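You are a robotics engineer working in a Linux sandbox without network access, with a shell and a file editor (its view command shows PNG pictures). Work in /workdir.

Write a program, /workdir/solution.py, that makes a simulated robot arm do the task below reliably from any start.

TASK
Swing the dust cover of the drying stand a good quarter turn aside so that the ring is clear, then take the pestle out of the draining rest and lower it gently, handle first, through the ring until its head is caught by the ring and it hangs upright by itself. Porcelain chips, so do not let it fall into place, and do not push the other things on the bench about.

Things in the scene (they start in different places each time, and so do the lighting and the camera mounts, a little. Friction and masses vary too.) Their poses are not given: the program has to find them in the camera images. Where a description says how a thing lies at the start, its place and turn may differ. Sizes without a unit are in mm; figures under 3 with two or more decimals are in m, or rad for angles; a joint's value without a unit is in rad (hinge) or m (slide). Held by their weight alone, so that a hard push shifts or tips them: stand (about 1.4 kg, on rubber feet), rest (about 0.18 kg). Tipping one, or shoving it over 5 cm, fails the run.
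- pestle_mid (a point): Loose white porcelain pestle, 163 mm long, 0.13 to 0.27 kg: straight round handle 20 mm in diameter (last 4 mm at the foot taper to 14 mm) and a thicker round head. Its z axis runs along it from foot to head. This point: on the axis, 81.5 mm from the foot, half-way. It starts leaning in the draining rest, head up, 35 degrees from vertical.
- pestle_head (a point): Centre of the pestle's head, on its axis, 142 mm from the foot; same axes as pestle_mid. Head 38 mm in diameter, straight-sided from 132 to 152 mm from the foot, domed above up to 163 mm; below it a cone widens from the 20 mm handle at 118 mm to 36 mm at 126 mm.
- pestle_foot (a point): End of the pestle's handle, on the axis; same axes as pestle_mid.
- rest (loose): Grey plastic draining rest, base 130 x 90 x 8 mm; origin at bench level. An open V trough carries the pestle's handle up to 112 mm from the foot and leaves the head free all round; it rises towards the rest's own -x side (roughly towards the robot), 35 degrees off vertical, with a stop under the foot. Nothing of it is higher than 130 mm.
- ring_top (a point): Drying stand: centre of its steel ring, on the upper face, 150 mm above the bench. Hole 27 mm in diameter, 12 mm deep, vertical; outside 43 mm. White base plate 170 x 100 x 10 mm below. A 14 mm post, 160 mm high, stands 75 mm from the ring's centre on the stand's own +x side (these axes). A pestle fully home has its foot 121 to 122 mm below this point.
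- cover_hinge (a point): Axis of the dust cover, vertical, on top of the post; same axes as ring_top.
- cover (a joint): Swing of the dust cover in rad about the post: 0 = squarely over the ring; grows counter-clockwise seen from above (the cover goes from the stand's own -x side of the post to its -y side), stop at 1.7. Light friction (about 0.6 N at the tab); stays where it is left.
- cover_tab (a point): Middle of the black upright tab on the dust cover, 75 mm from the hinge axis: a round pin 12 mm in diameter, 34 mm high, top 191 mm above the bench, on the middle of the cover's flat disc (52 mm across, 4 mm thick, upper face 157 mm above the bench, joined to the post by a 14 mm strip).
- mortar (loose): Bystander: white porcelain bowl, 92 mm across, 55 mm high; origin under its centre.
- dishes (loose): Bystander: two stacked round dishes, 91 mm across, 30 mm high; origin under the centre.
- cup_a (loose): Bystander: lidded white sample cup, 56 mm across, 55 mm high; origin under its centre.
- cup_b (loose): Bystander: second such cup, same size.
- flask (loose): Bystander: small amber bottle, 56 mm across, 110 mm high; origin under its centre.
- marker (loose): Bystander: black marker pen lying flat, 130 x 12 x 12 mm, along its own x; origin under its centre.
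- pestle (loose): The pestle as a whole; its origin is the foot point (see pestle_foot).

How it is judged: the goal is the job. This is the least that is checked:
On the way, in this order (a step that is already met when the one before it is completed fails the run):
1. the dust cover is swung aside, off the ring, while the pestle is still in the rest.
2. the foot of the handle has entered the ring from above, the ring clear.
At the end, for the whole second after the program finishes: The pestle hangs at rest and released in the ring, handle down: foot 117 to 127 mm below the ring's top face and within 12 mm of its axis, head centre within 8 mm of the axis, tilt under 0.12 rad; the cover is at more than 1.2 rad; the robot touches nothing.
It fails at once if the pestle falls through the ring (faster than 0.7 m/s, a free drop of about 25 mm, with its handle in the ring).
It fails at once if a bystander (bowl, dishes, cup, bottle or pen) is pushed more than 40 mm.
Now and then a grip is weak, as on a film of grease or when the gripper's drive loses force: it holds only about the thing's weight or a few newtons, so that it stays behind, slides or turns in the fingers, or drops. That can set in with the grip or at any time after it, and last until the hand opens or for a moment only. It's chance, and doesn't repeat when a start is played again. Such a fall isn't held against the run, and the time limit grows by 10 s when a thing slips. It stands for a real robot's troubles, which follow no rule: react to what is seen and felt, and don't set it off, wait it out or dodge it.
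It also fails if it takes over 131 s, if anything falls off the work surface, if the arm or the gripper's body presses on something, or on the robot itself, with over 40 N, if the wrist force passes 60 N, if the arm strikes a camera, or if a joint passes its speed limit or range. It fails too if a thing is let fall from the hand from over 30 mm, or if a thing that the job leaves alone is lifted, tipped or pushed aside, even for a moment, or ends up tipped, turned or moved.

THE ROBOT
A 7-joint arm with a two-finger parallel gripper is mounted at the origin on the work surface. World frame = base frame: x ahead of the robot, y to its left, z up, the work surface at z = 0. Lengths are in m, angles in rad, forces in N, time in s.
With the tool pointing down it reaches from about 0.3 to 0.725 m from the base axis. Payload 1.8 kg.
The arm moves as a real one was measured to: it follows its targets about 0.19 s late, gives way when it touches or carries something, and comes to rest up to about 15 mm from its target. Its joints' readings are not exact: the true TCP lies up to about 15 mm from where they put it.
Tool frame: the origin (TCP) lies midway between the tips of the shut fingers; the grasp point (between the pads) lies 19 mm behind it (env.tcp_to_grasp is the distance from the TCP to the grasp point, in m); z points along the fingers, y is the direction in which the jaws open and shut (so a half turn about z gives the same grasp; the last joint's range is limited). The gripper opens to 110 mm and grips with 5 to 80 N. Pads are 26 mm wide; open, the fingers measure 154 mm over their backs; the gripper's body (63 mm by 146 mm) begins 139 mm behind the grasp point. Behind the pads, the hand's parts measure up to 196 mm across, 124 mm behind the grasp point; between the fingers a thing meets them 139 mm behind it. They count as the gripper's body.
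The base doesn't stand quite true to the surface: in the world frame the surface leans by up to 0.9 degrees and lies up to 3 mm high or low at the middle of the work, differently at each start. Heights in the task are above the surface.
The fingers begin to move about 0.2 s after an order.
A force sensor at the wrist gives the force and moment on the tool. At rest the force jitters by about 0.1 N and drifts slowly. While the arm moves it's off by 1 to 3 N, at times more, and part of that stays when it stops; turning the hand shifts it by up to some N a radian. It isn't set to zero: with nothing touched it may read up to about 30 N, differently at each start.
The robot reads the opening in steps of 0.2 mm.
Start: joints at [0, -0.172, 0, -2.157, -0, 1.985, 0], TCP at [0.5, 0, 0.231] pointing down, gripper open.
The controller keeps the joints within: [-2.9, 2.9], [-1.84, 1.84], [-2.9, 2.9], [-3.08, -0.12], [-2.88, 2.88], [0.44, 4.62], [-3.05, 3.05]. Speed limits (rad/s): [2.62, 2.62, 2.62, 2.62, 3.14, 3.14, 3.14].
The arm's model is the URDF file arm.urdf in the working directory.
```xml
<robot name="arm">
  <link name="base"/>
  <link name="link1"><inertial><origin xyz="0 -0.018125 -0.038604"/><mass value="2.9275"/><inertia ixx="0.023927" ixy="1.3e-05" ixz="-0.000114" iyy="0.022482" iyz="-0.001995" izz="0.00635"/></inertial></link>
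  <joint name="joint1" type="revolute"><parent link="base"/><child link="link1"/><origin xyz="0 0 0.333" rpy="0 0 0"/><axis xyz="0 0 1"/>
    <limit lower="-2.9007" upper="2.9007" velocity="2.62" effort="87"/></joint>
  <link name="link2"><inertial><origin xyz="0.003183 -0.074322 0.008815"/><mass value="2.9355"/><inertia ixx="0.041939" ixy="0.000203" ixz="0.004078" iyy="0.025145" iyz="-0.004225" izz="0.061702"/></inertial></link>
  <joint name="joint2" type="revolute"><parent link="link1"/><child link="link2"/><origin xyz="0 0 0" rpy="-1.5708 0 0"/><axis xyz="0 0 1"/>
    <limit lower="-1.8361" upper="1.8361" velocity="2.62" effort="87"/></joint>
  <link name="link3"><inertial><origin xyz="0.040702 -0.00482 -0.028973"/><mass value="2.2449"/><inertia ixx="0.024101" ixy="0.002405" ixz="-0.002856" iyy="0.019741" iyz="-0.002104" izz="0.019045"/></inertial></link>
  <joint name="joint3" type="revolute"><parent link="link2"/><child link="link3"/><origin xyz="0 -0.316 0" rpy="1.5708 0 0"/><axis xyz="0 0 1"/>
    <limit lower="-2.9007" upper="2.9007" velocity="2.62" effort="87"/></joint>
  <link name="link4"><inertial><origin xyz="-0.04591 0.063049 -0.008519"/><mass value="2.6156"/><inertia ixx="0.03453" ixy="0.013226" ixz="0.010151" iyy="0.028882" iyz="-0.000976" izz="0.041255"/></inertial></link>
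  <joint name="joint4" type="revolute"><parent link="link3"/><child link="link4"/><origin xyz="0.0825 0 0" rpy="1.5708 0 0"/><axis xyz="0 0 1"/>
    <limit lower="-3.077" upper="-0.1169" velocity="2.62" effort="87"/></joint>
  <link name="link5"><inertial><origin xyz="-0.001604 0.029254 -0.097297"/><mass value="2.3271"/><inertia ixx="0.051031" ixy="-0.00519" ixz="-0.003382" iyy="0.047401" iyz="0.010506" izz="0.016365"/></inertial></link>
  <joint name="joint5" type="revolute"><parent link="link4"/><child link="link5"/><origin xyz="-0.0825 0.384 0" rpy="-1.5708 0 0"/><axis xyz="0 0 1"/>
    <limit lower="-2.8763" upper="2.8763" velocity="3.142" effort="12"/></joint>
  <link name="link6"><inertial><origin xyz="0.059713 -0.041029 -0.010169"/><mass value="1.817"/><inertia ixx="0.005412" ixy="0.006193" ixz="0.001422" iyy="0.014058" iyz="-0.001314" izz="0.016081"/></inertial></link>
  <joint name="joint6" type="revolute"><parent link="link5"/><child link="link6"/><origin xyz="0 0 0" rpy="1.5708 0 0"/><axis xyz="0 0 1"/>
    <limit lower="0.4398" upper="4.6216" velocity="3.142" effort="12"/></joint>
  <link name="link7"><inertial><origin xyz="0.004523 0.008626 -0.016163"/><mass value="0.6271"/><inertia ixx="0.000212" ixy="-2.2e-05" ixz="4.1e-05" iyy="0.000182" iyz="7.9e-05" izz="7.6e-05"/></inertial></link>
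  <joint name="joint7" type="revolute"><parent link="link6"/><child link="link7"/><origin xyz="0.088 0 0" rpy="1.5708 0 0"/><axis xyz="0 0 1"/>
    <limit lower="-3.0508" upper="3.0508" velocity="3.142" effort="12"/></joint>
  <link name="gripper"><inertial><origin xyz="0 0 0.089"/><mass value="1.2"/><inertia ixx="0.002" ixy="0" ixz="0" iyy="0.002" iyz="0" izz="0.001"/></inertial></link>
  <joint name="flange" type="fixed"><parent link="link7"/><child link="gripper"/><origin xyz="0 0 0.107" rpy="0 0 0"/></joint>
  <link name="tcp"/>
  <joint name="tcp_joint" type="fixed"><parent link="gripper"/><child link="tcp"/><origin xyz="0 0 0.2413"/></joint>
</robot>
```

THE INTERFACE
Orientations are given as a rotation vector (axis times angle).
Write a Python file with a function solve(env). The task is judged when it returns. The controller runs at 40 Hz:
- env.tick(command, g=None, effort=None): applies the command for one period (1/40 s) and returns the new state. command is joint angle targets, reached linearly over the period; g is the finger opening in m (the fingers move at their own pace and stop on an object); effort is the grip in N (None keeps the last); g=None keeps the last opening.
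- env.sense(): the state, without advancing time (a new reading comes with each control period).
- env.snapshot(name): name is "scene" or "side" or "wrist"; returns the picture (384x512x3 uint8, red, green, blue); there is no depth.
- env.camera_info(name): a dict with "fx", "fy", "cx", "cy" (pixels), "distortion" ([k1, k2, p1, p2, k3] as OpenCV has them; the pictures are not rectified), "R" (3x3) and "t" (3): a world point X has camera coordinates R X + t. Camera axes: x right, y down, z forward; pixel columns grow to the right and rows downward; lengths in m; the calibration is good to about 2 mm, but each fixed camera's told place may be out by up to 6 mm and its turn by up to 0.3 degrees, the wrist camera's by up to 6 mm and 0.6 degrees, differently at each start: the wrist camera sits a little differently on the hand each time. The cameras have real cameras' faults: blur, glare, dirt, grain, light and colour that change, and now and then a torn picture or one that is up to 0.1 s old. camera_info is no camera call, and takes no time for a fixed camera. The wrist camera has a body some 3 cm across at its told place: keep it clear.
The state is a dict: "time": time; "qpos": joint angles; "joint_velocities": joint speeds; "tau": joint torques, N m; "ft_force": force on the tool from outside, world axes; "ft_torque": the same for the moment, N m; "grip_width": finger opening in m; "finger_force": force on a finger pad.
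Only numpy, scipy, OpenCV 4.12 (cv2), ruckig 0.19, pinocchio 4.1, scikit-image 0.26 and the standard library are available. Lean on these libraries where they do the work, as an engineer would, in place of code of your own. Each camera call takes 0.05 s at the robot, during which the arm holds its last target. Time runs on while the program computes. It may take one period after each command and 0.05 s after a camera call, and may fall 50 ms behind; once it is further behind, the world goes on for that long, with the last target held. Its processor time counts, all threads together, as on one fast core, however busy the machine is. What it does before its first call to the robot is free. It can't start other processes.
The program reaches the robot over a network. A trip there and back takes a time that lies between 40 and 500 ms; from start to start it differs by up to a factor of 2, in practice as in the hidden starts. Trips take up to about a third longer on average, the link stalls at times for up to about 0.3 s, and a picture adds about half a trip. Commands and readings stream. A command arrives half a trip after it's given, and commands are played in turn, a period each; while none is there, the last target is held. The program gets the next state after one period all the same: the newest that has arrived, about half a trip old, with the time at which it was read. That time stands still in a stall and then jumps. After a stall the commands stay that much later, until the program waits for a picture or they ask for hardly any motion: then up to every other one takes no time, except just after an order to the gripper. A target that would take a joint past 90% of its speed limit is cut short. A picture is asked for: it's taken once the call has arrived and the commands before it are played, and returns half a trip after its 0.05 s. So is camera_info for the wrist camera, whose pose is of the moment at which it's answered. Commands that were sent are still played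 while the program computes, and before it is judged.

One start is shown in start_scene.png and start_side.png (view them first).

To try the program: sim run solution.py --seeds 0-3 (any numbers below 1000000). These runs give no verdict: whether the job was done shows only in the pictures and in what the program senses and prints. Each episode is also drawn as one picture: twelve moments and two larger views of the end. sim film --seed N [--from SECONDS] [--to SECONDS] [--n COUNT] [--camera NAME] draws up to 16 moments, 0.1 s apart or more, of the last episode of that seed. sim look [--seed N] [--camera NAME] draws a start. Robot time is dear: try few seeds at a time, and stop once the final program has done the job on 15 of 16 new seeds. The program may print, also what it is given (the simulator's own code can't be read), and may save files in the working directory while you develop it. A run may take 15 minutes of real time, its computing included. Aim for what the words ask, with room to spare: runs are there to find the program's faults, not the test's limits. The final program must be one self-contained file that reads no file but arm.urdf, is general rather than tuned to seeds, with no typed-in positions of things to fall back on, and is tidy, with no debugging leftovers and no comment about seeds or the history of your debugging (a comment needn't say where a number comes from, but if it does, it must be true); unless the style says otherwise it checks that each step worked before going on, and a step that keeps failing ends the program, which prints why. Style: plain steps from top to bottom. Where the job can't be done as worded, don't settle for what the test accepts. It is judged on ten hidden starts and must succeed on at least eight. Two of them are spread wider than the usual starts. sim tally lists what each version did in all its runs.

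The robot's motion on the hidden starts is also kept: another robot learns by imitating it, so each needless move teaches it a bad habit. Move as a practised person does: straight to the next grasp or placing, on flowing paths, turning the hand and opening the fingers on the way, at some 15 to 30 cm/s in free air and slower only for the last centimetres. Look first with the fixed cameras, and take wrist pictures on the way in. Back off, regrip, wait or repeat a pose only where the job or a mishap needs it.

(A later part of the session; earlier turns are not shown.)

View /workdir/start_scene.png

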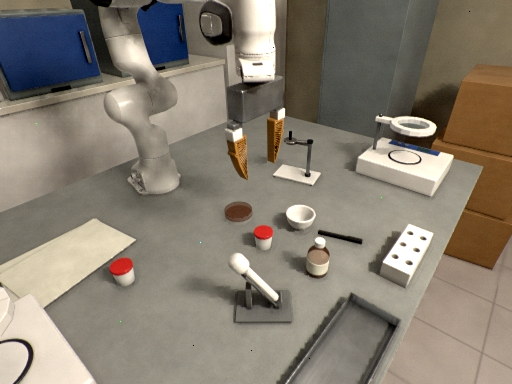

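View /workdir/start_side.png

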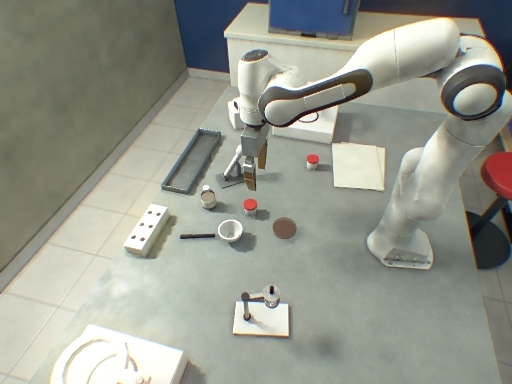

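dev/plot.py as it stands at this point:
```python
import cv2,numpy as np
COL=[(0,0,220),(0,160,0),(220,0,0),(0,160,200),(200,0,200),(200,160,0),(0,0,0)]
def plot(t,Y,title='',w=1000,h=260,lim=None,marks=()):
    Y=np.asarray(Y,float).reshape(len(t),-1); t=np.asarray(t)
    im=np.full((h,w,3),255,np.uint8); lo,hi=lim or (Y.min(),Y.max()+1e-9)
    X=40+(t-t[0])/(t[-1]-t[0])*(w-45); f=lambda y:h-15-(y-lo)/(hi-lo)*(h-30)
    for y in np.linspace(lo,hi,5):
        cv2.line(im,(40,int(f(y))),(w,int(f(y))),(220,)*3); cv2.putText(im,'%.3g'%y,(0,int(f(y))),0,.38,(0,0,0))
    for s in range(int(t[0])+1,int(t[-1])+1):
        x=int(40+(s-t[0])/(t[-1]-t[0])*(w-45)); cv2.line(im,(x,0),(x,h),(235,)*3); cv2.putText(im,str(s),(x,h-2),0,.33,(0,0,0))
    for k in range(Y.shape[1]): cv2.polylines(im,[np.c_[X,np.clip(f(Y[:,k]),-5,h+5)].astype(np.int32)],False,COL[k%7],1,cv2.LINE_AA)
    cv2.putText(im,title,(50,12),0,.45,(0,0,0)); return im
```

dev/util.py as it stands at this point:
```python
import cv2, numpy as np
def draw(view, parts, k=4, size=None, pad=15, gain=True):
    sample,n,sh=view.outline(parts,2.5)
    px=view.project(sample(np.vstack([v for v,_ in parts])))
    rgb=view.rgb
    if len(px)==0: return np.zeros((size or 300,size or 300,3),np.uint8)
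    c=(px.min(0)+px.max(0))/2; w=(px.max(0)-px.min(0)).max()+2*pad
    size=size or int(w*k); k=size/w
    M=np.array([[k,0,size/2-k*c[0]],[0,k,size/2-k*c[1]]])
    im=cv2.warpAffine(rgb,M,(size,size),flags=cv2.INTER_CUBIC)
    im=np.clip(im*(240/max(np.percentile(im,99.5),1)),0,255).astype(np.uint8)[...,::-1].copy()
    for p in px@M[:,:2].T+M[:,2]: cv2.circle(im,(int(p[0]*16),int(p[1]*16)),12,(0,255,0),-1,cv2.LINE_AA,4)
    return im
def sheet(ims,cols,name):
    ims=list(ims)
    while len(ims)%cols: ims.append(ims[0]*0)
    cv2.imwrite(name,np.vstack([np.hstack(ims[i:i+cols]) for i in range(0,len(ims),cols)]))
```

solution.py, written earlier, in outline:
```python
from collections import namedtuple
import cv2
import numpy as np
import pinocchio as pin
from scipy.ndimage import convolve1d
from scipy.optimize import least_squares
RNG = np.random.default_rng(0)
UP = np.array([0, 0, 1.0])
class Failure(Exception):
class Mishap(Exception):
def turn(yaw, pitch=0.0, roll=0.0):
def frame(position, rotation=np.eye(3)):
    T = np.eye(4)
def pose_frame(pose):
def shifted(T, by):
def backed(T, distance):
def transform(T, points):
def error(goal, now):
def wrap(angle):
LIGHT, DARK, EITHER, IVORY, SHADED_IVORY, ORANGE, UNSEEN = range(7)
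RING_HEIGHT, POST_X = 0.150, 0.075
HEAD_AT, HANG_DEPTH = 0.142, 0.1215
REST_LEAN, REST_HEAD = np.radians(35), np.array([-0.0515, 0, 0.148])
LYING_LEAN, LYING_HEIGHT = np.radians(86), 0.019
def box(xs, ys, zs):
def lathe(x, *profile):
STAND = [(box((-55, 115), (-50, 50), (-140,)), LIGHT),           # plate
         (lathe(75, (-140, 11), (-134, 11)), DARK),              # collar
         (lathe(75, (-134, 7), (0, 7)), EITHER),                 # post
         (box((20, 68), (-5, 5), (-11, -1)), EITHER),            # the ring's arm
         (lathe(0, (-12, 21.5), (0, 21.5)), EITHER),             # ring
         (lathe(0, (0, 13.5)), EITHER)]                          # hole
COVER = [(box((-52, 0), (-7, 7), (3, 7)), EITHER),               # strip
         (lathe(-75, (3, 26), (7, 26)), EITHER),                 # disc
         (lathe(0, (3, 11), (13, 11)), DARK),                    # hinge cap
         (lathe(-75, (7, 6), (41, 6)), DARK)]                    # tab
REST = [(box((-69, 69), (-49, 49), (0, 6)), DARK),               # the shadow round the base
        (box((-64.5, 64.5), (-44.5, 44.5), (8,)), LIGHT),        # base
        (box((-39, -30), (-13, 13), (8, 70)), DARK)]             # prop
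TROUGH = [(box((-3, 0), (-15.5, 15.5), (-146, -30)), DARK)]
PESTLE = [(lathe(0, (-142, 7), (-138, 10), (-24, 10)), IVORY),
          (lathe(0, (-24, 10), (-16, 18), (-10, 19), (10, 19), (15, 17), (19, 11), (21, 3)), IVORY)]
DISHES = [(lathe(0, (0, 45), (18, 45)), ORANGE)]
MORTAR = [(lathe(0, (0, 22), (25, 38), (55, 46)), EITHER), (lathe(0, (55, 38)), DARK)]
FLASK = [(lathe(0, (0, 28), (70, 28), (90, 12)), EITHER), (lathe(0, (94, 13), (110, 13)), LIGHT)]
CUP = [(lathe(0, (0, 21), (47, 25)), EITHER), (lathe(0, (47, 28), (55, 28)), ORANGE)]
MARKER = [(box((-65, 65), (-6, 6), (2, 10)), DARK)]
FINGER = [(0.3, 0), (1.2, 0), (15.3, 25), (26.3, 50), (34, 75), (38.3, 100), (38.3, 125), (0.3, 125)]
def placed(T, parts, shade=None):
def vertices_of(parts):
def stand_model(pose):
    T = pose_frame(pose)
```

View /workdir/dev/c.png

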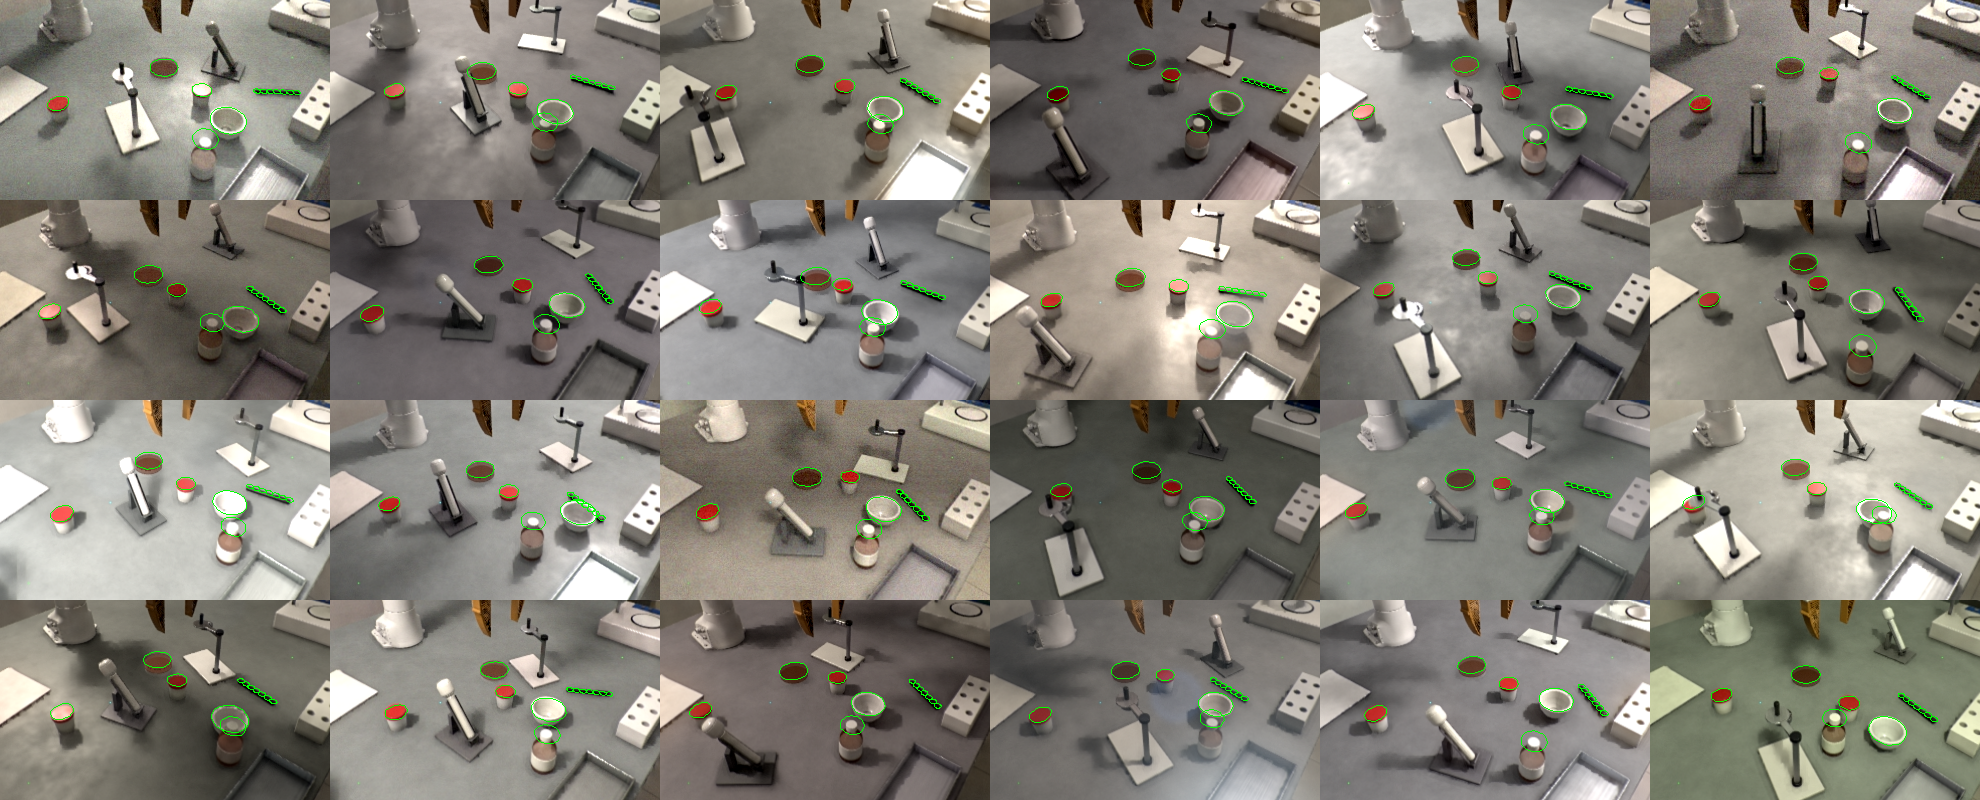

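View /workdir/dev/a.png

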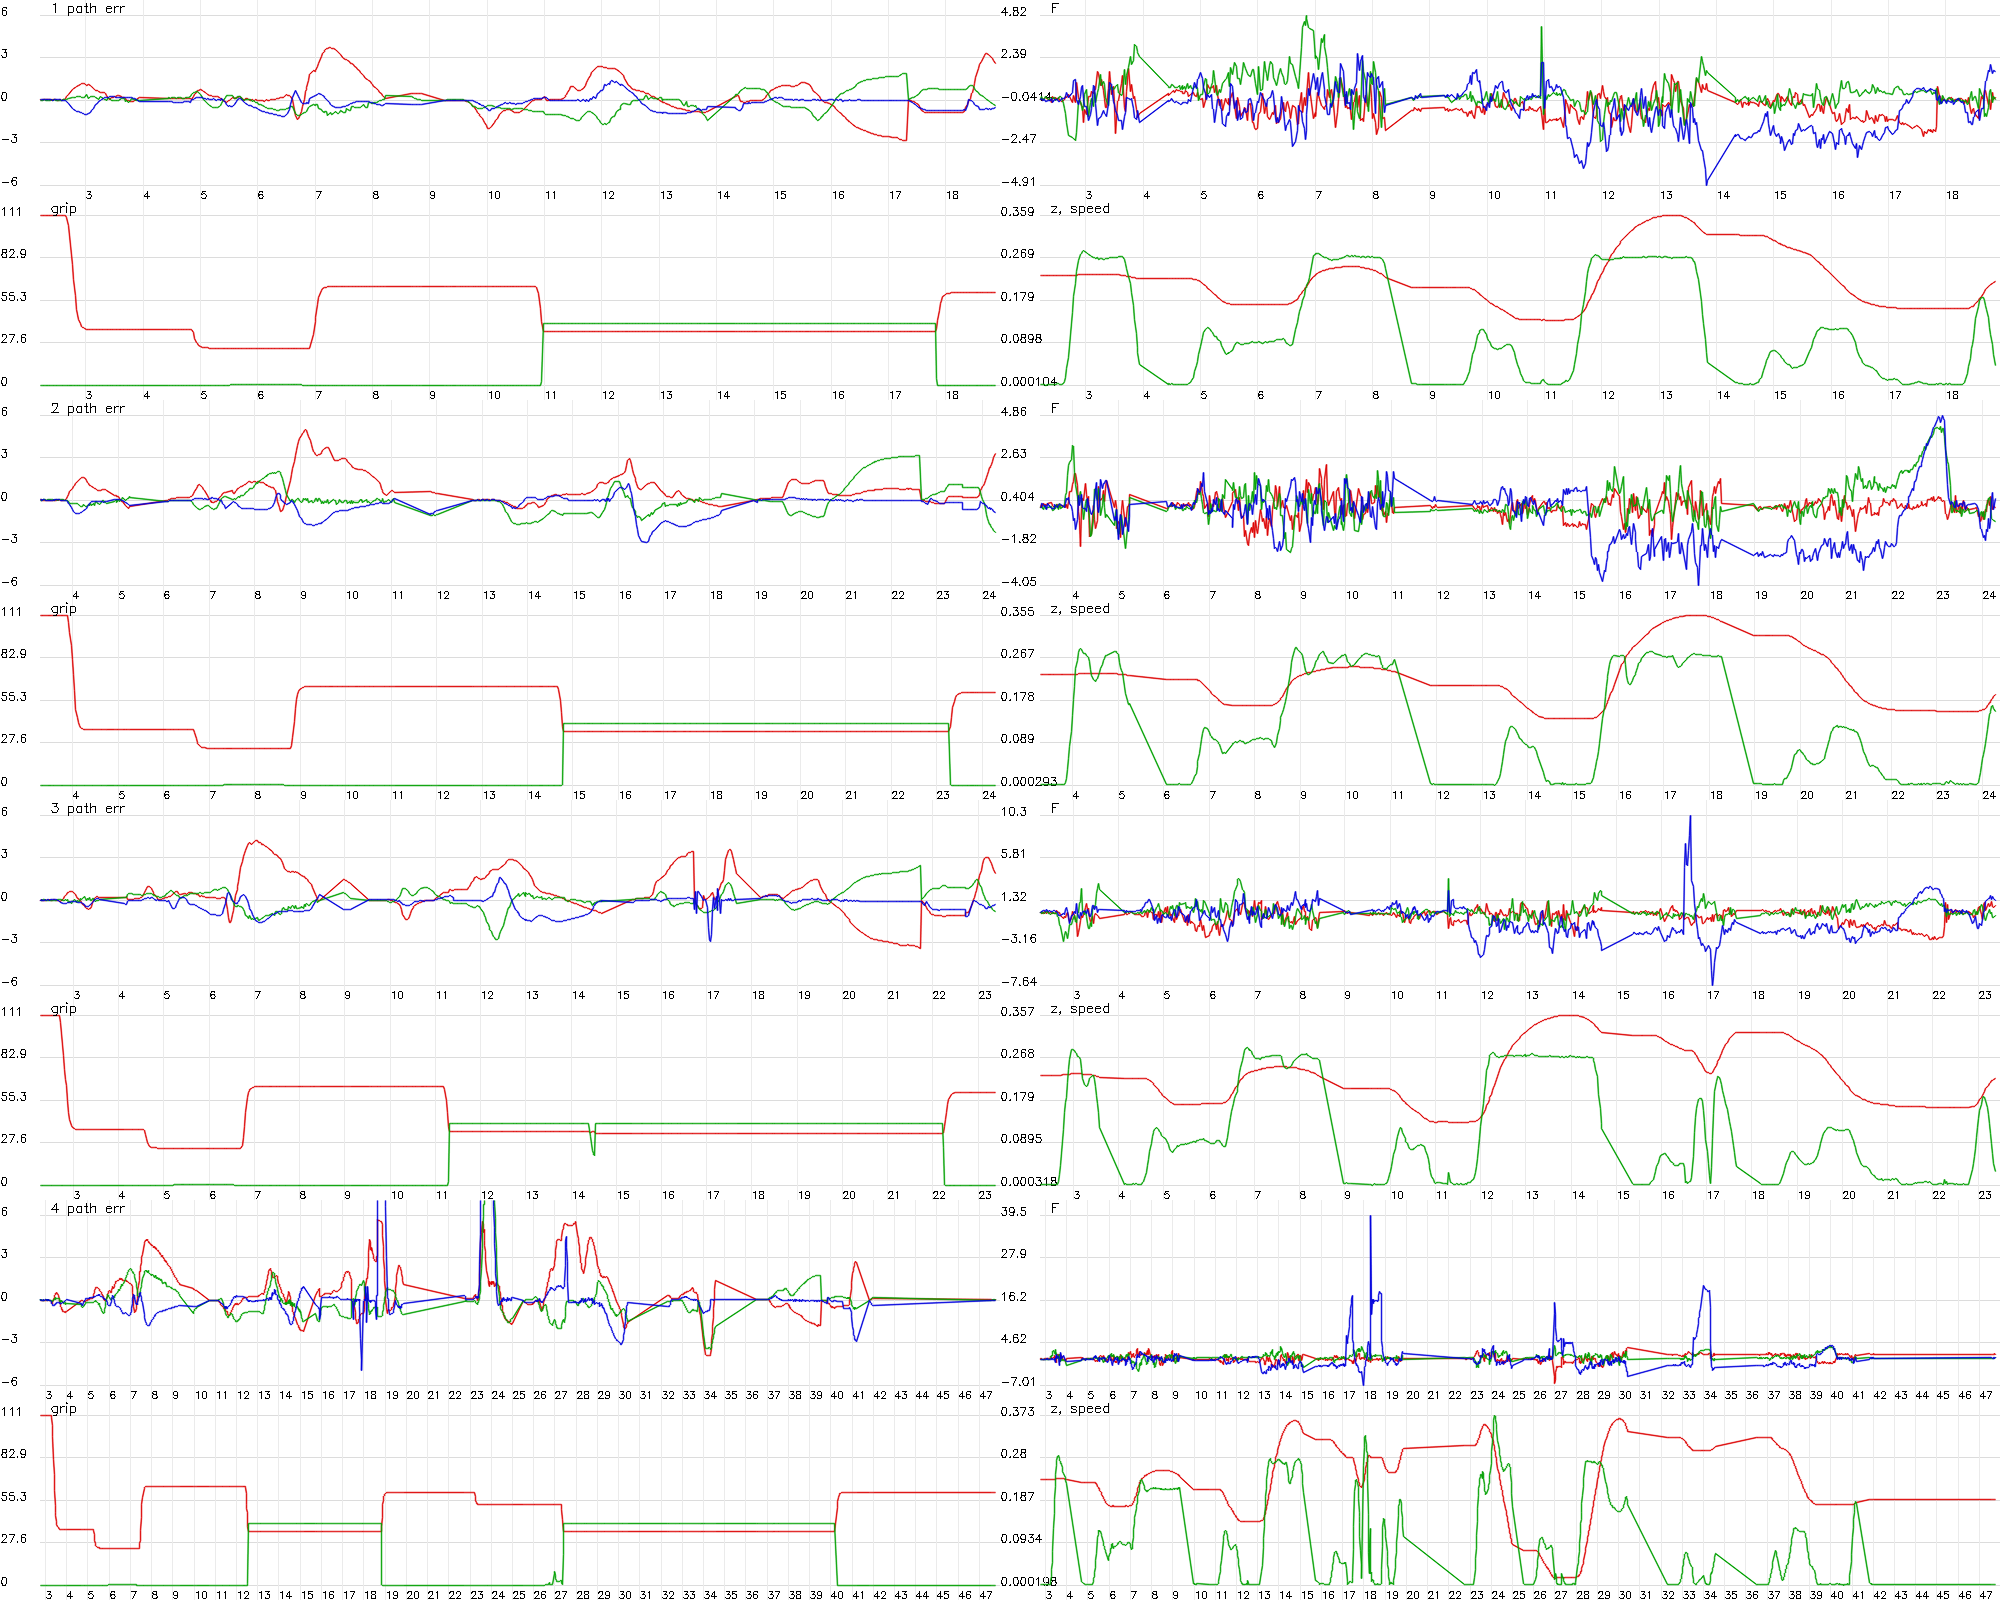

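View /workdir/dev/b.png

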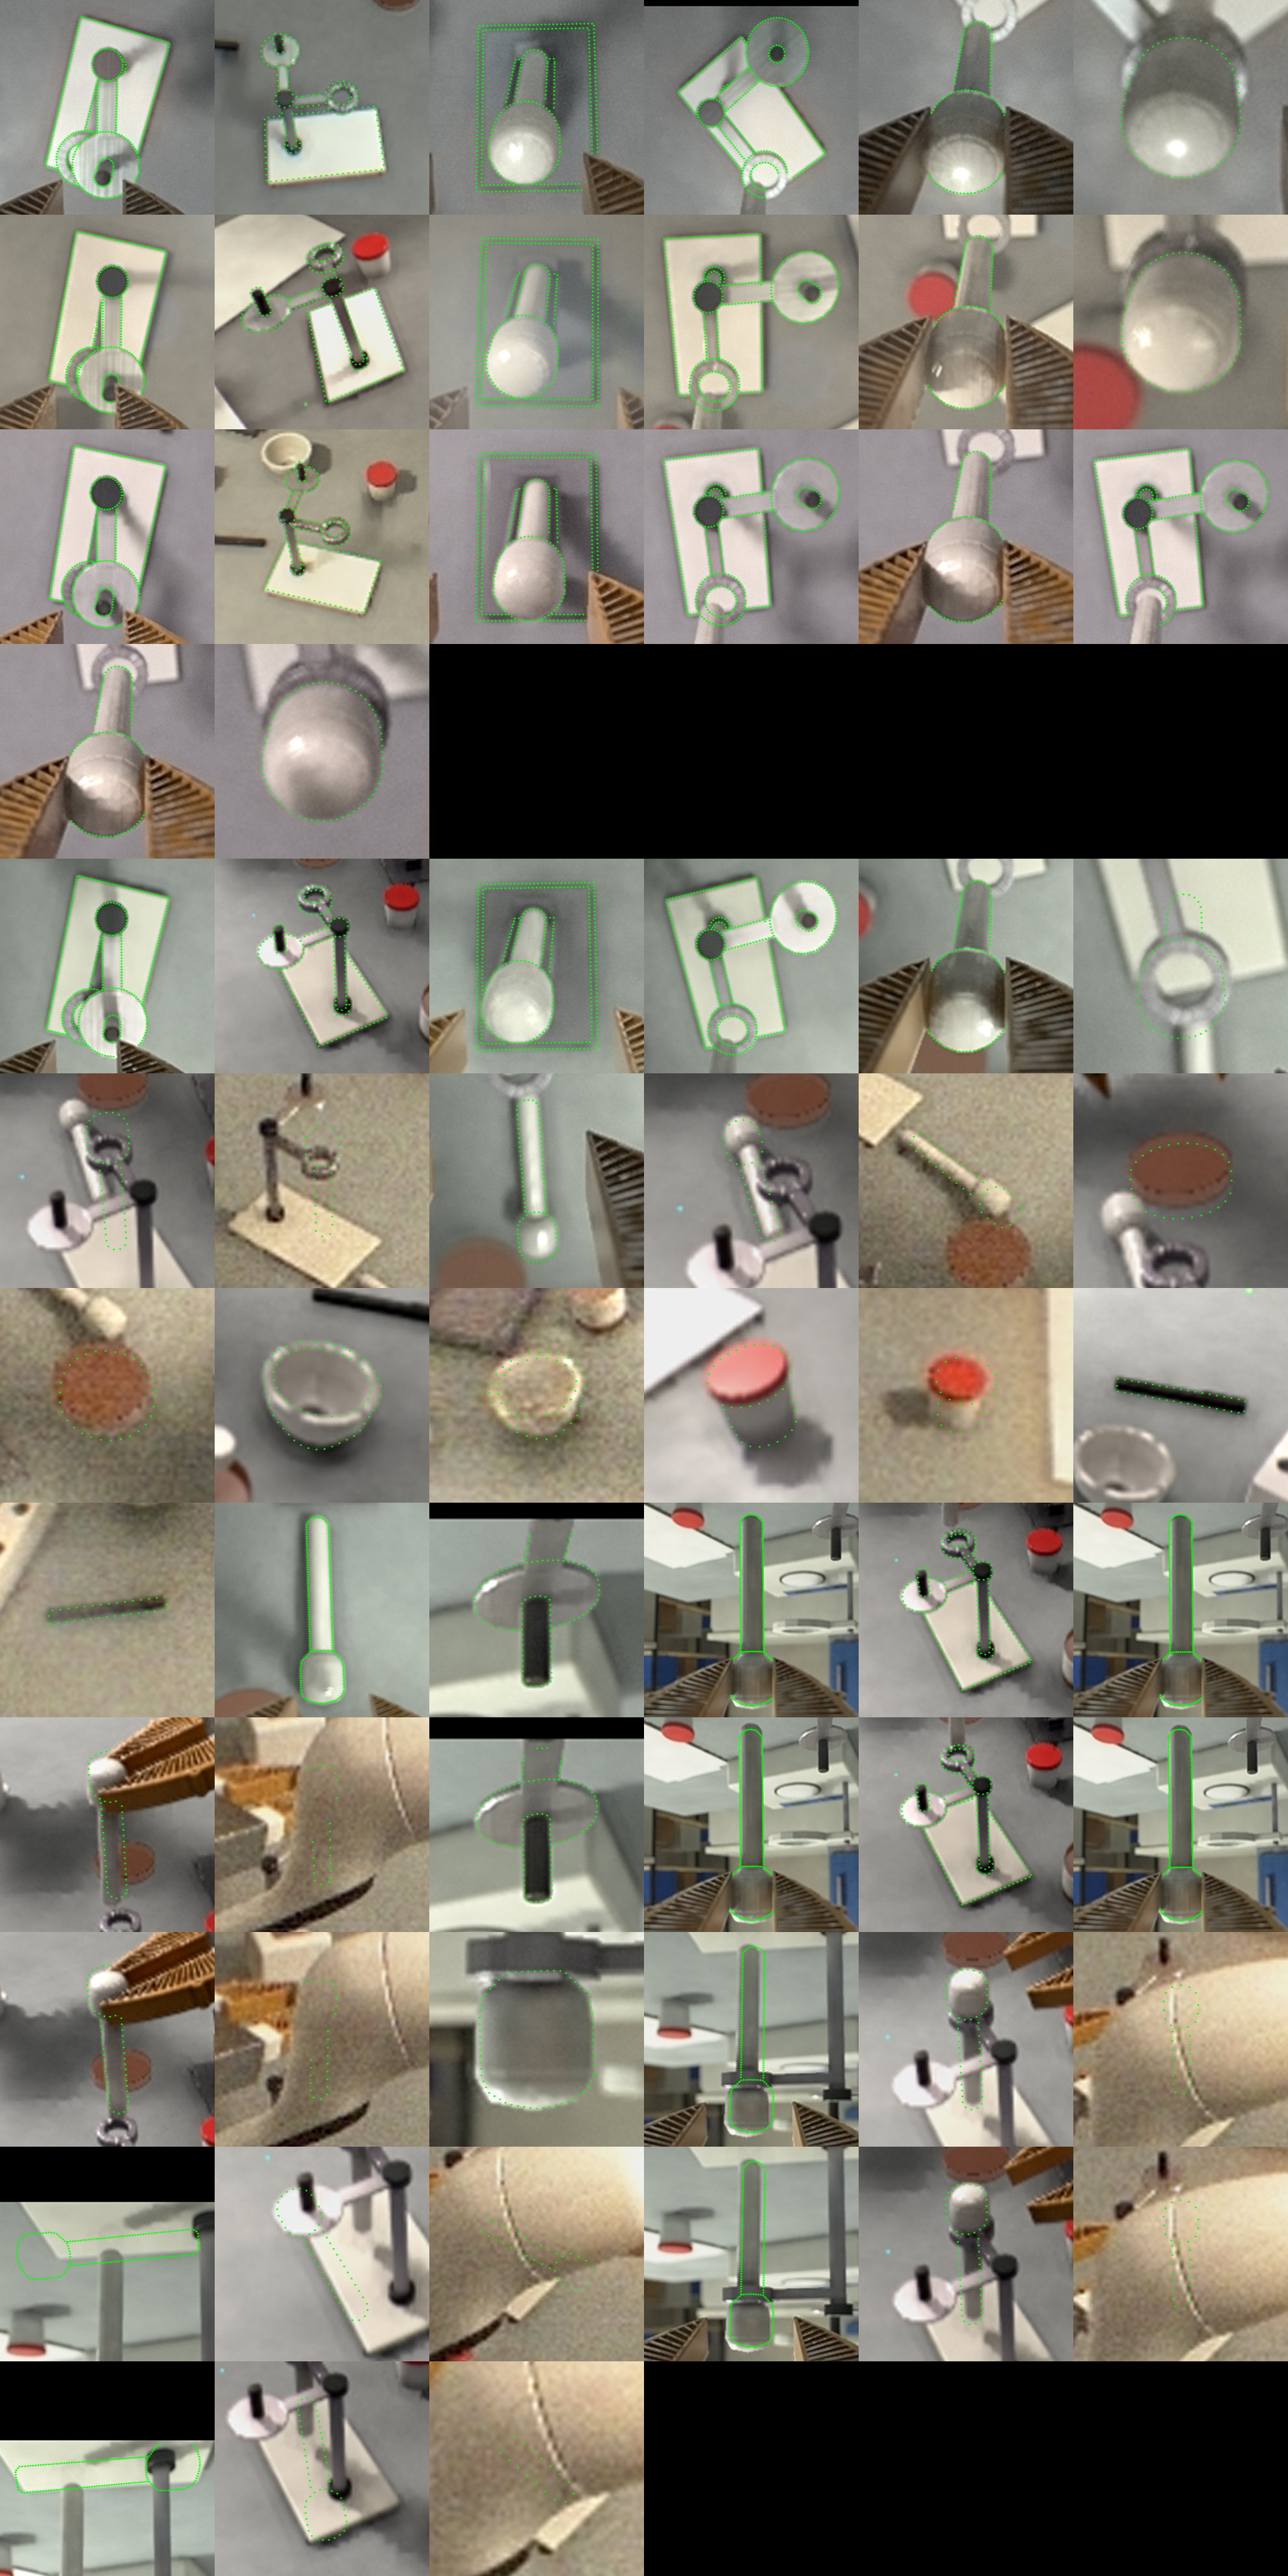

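```bash
cd /workdir; cat > dev/t10.py <<'E'
import os; os.environ['OPENBLAS_NUM_THREADS']='1'
import sys,pickle; sys.path.insert(0,'dev'); sys.path.insert(0,'.')
from solution import *; from plot import *; from util import *
from scipy.signal import savgol_filter as sg
np.set_printoptions(precision=3,suppress=True,linewidth=200)
rows=[]
for s in sys.argv[1:]:
    D=pickle.load(open(f'data/r_s{s}.pkl','rb')); L=D['L']
    t=np.array([x[2]['time'] for x in L]); C=np.array([x[1] for x in L])
    G=lambda q:pin.computeGeneralizedGravity(ROBOT,DATA,q).copy()
    off=None
    V=np.array([x[2]['joint_velocities'] for x in L]); tu,iu=np.unique(t,return_index=True)
    for k in range(32,len(L)):
        st=L[k][2]
        if t[k]==t[k-1] or (st['finger_force']>0.2): continue
        q,v=st['qpos'],st['joint_velocities']; J=jacobian(q,FLANGE)
        K=SPRINGS[0]+J.T@SPRINGS[1]@J; Dm=DAMPERS[0]+J.T@DAMPERS[1]@J
        m=abs(tu-t[k])<.07
        if m.sum()<4 or abs(v).max()<.02: continue
        a=np.polyfit(tu[m]-t[k],V[iu][m],1)[0]
        ks=np.arange(k-32,k,.05); c=np.array([np.interp(ks,np.arange(len(C)),x) for x in C.T]).T
        u=(c-q)@K-Dm@v; r=st['tau']-G(q)-u
        o0=L[0][2]['tau']-G(L[0][2]['qpos'])
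        i=np.argmin((((r-o0)*[1,.5,1,1,3,3,3])**2).sum(1))
        need=pin.rnea(ROBOT,DATA,q,v,a).copy()-G(q)
        rows.append((int(s),q,v,a,u[i]-need,r[i]-o0,k-ks[i],t[k]))
S,Q,V,A,U,R,dl,T=[np.array(x) for x in zip(*rows)]
print('law resid',R.std(0),np.median(abs(R),0))
ims=[]
for j in range(7):
    m=abs(V[:,j])>.012
    X=np.c_[np.sign(V[:,j]),np.ones(len(V)),V[:,j],A[:,j]][m]
    x=least_squares(lambda p:X@p-U[m,j],np.zeros(4),loss='soft_l1',f_scale=.05).x; print(j+1,x,np.median(abs(X@x-U[m,j])))
    im=np.full((360,500,3),255,np.uint8)
    for y in range(-2,3): cv2.line(im,(0,180-80*y),(500,180-80*y),(200,)*3)
    for s,a,b in zip(S[m],V[m,j],U[m,j]): cv2.circle(im,(int(250+np.sign(a)*np.sqrt(abs(a))*220),int(180-b*80)),1,COL[s%7],-1)
    ims.append(im)
sheet(ims,4,'dev/a.png')
E
python dev/t10.py 1 2 3 4
```

View /workdir/dev/a.png

```text
law resid [0.222 0.841 0.434 0.989 0.087 0.235 0.066] [0.121 0.243 0.285 0.166 0.047 0.056 0.03 ]
1 [ 0.602  0.074  0.955 -0.057] 0.12248959716412158
2 [ 1.076 -0.871  0.754 -0.042] 0.16189057340534352
3 [ 0.523  0.184  0.593 -0.04 ] 0.16299064569591776
4 [ 0.804  0.714  0.834 -0.023] 0.08395849812763823
5 [ 0.889  0.074  0.564 -0.007] 0.056583339343872385
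6 [0.617 0.083 0.504 0.024] 0.04732872037642755
7 [ 0.408 -0.032  0.104  0.004] 0.02511474903824129
```

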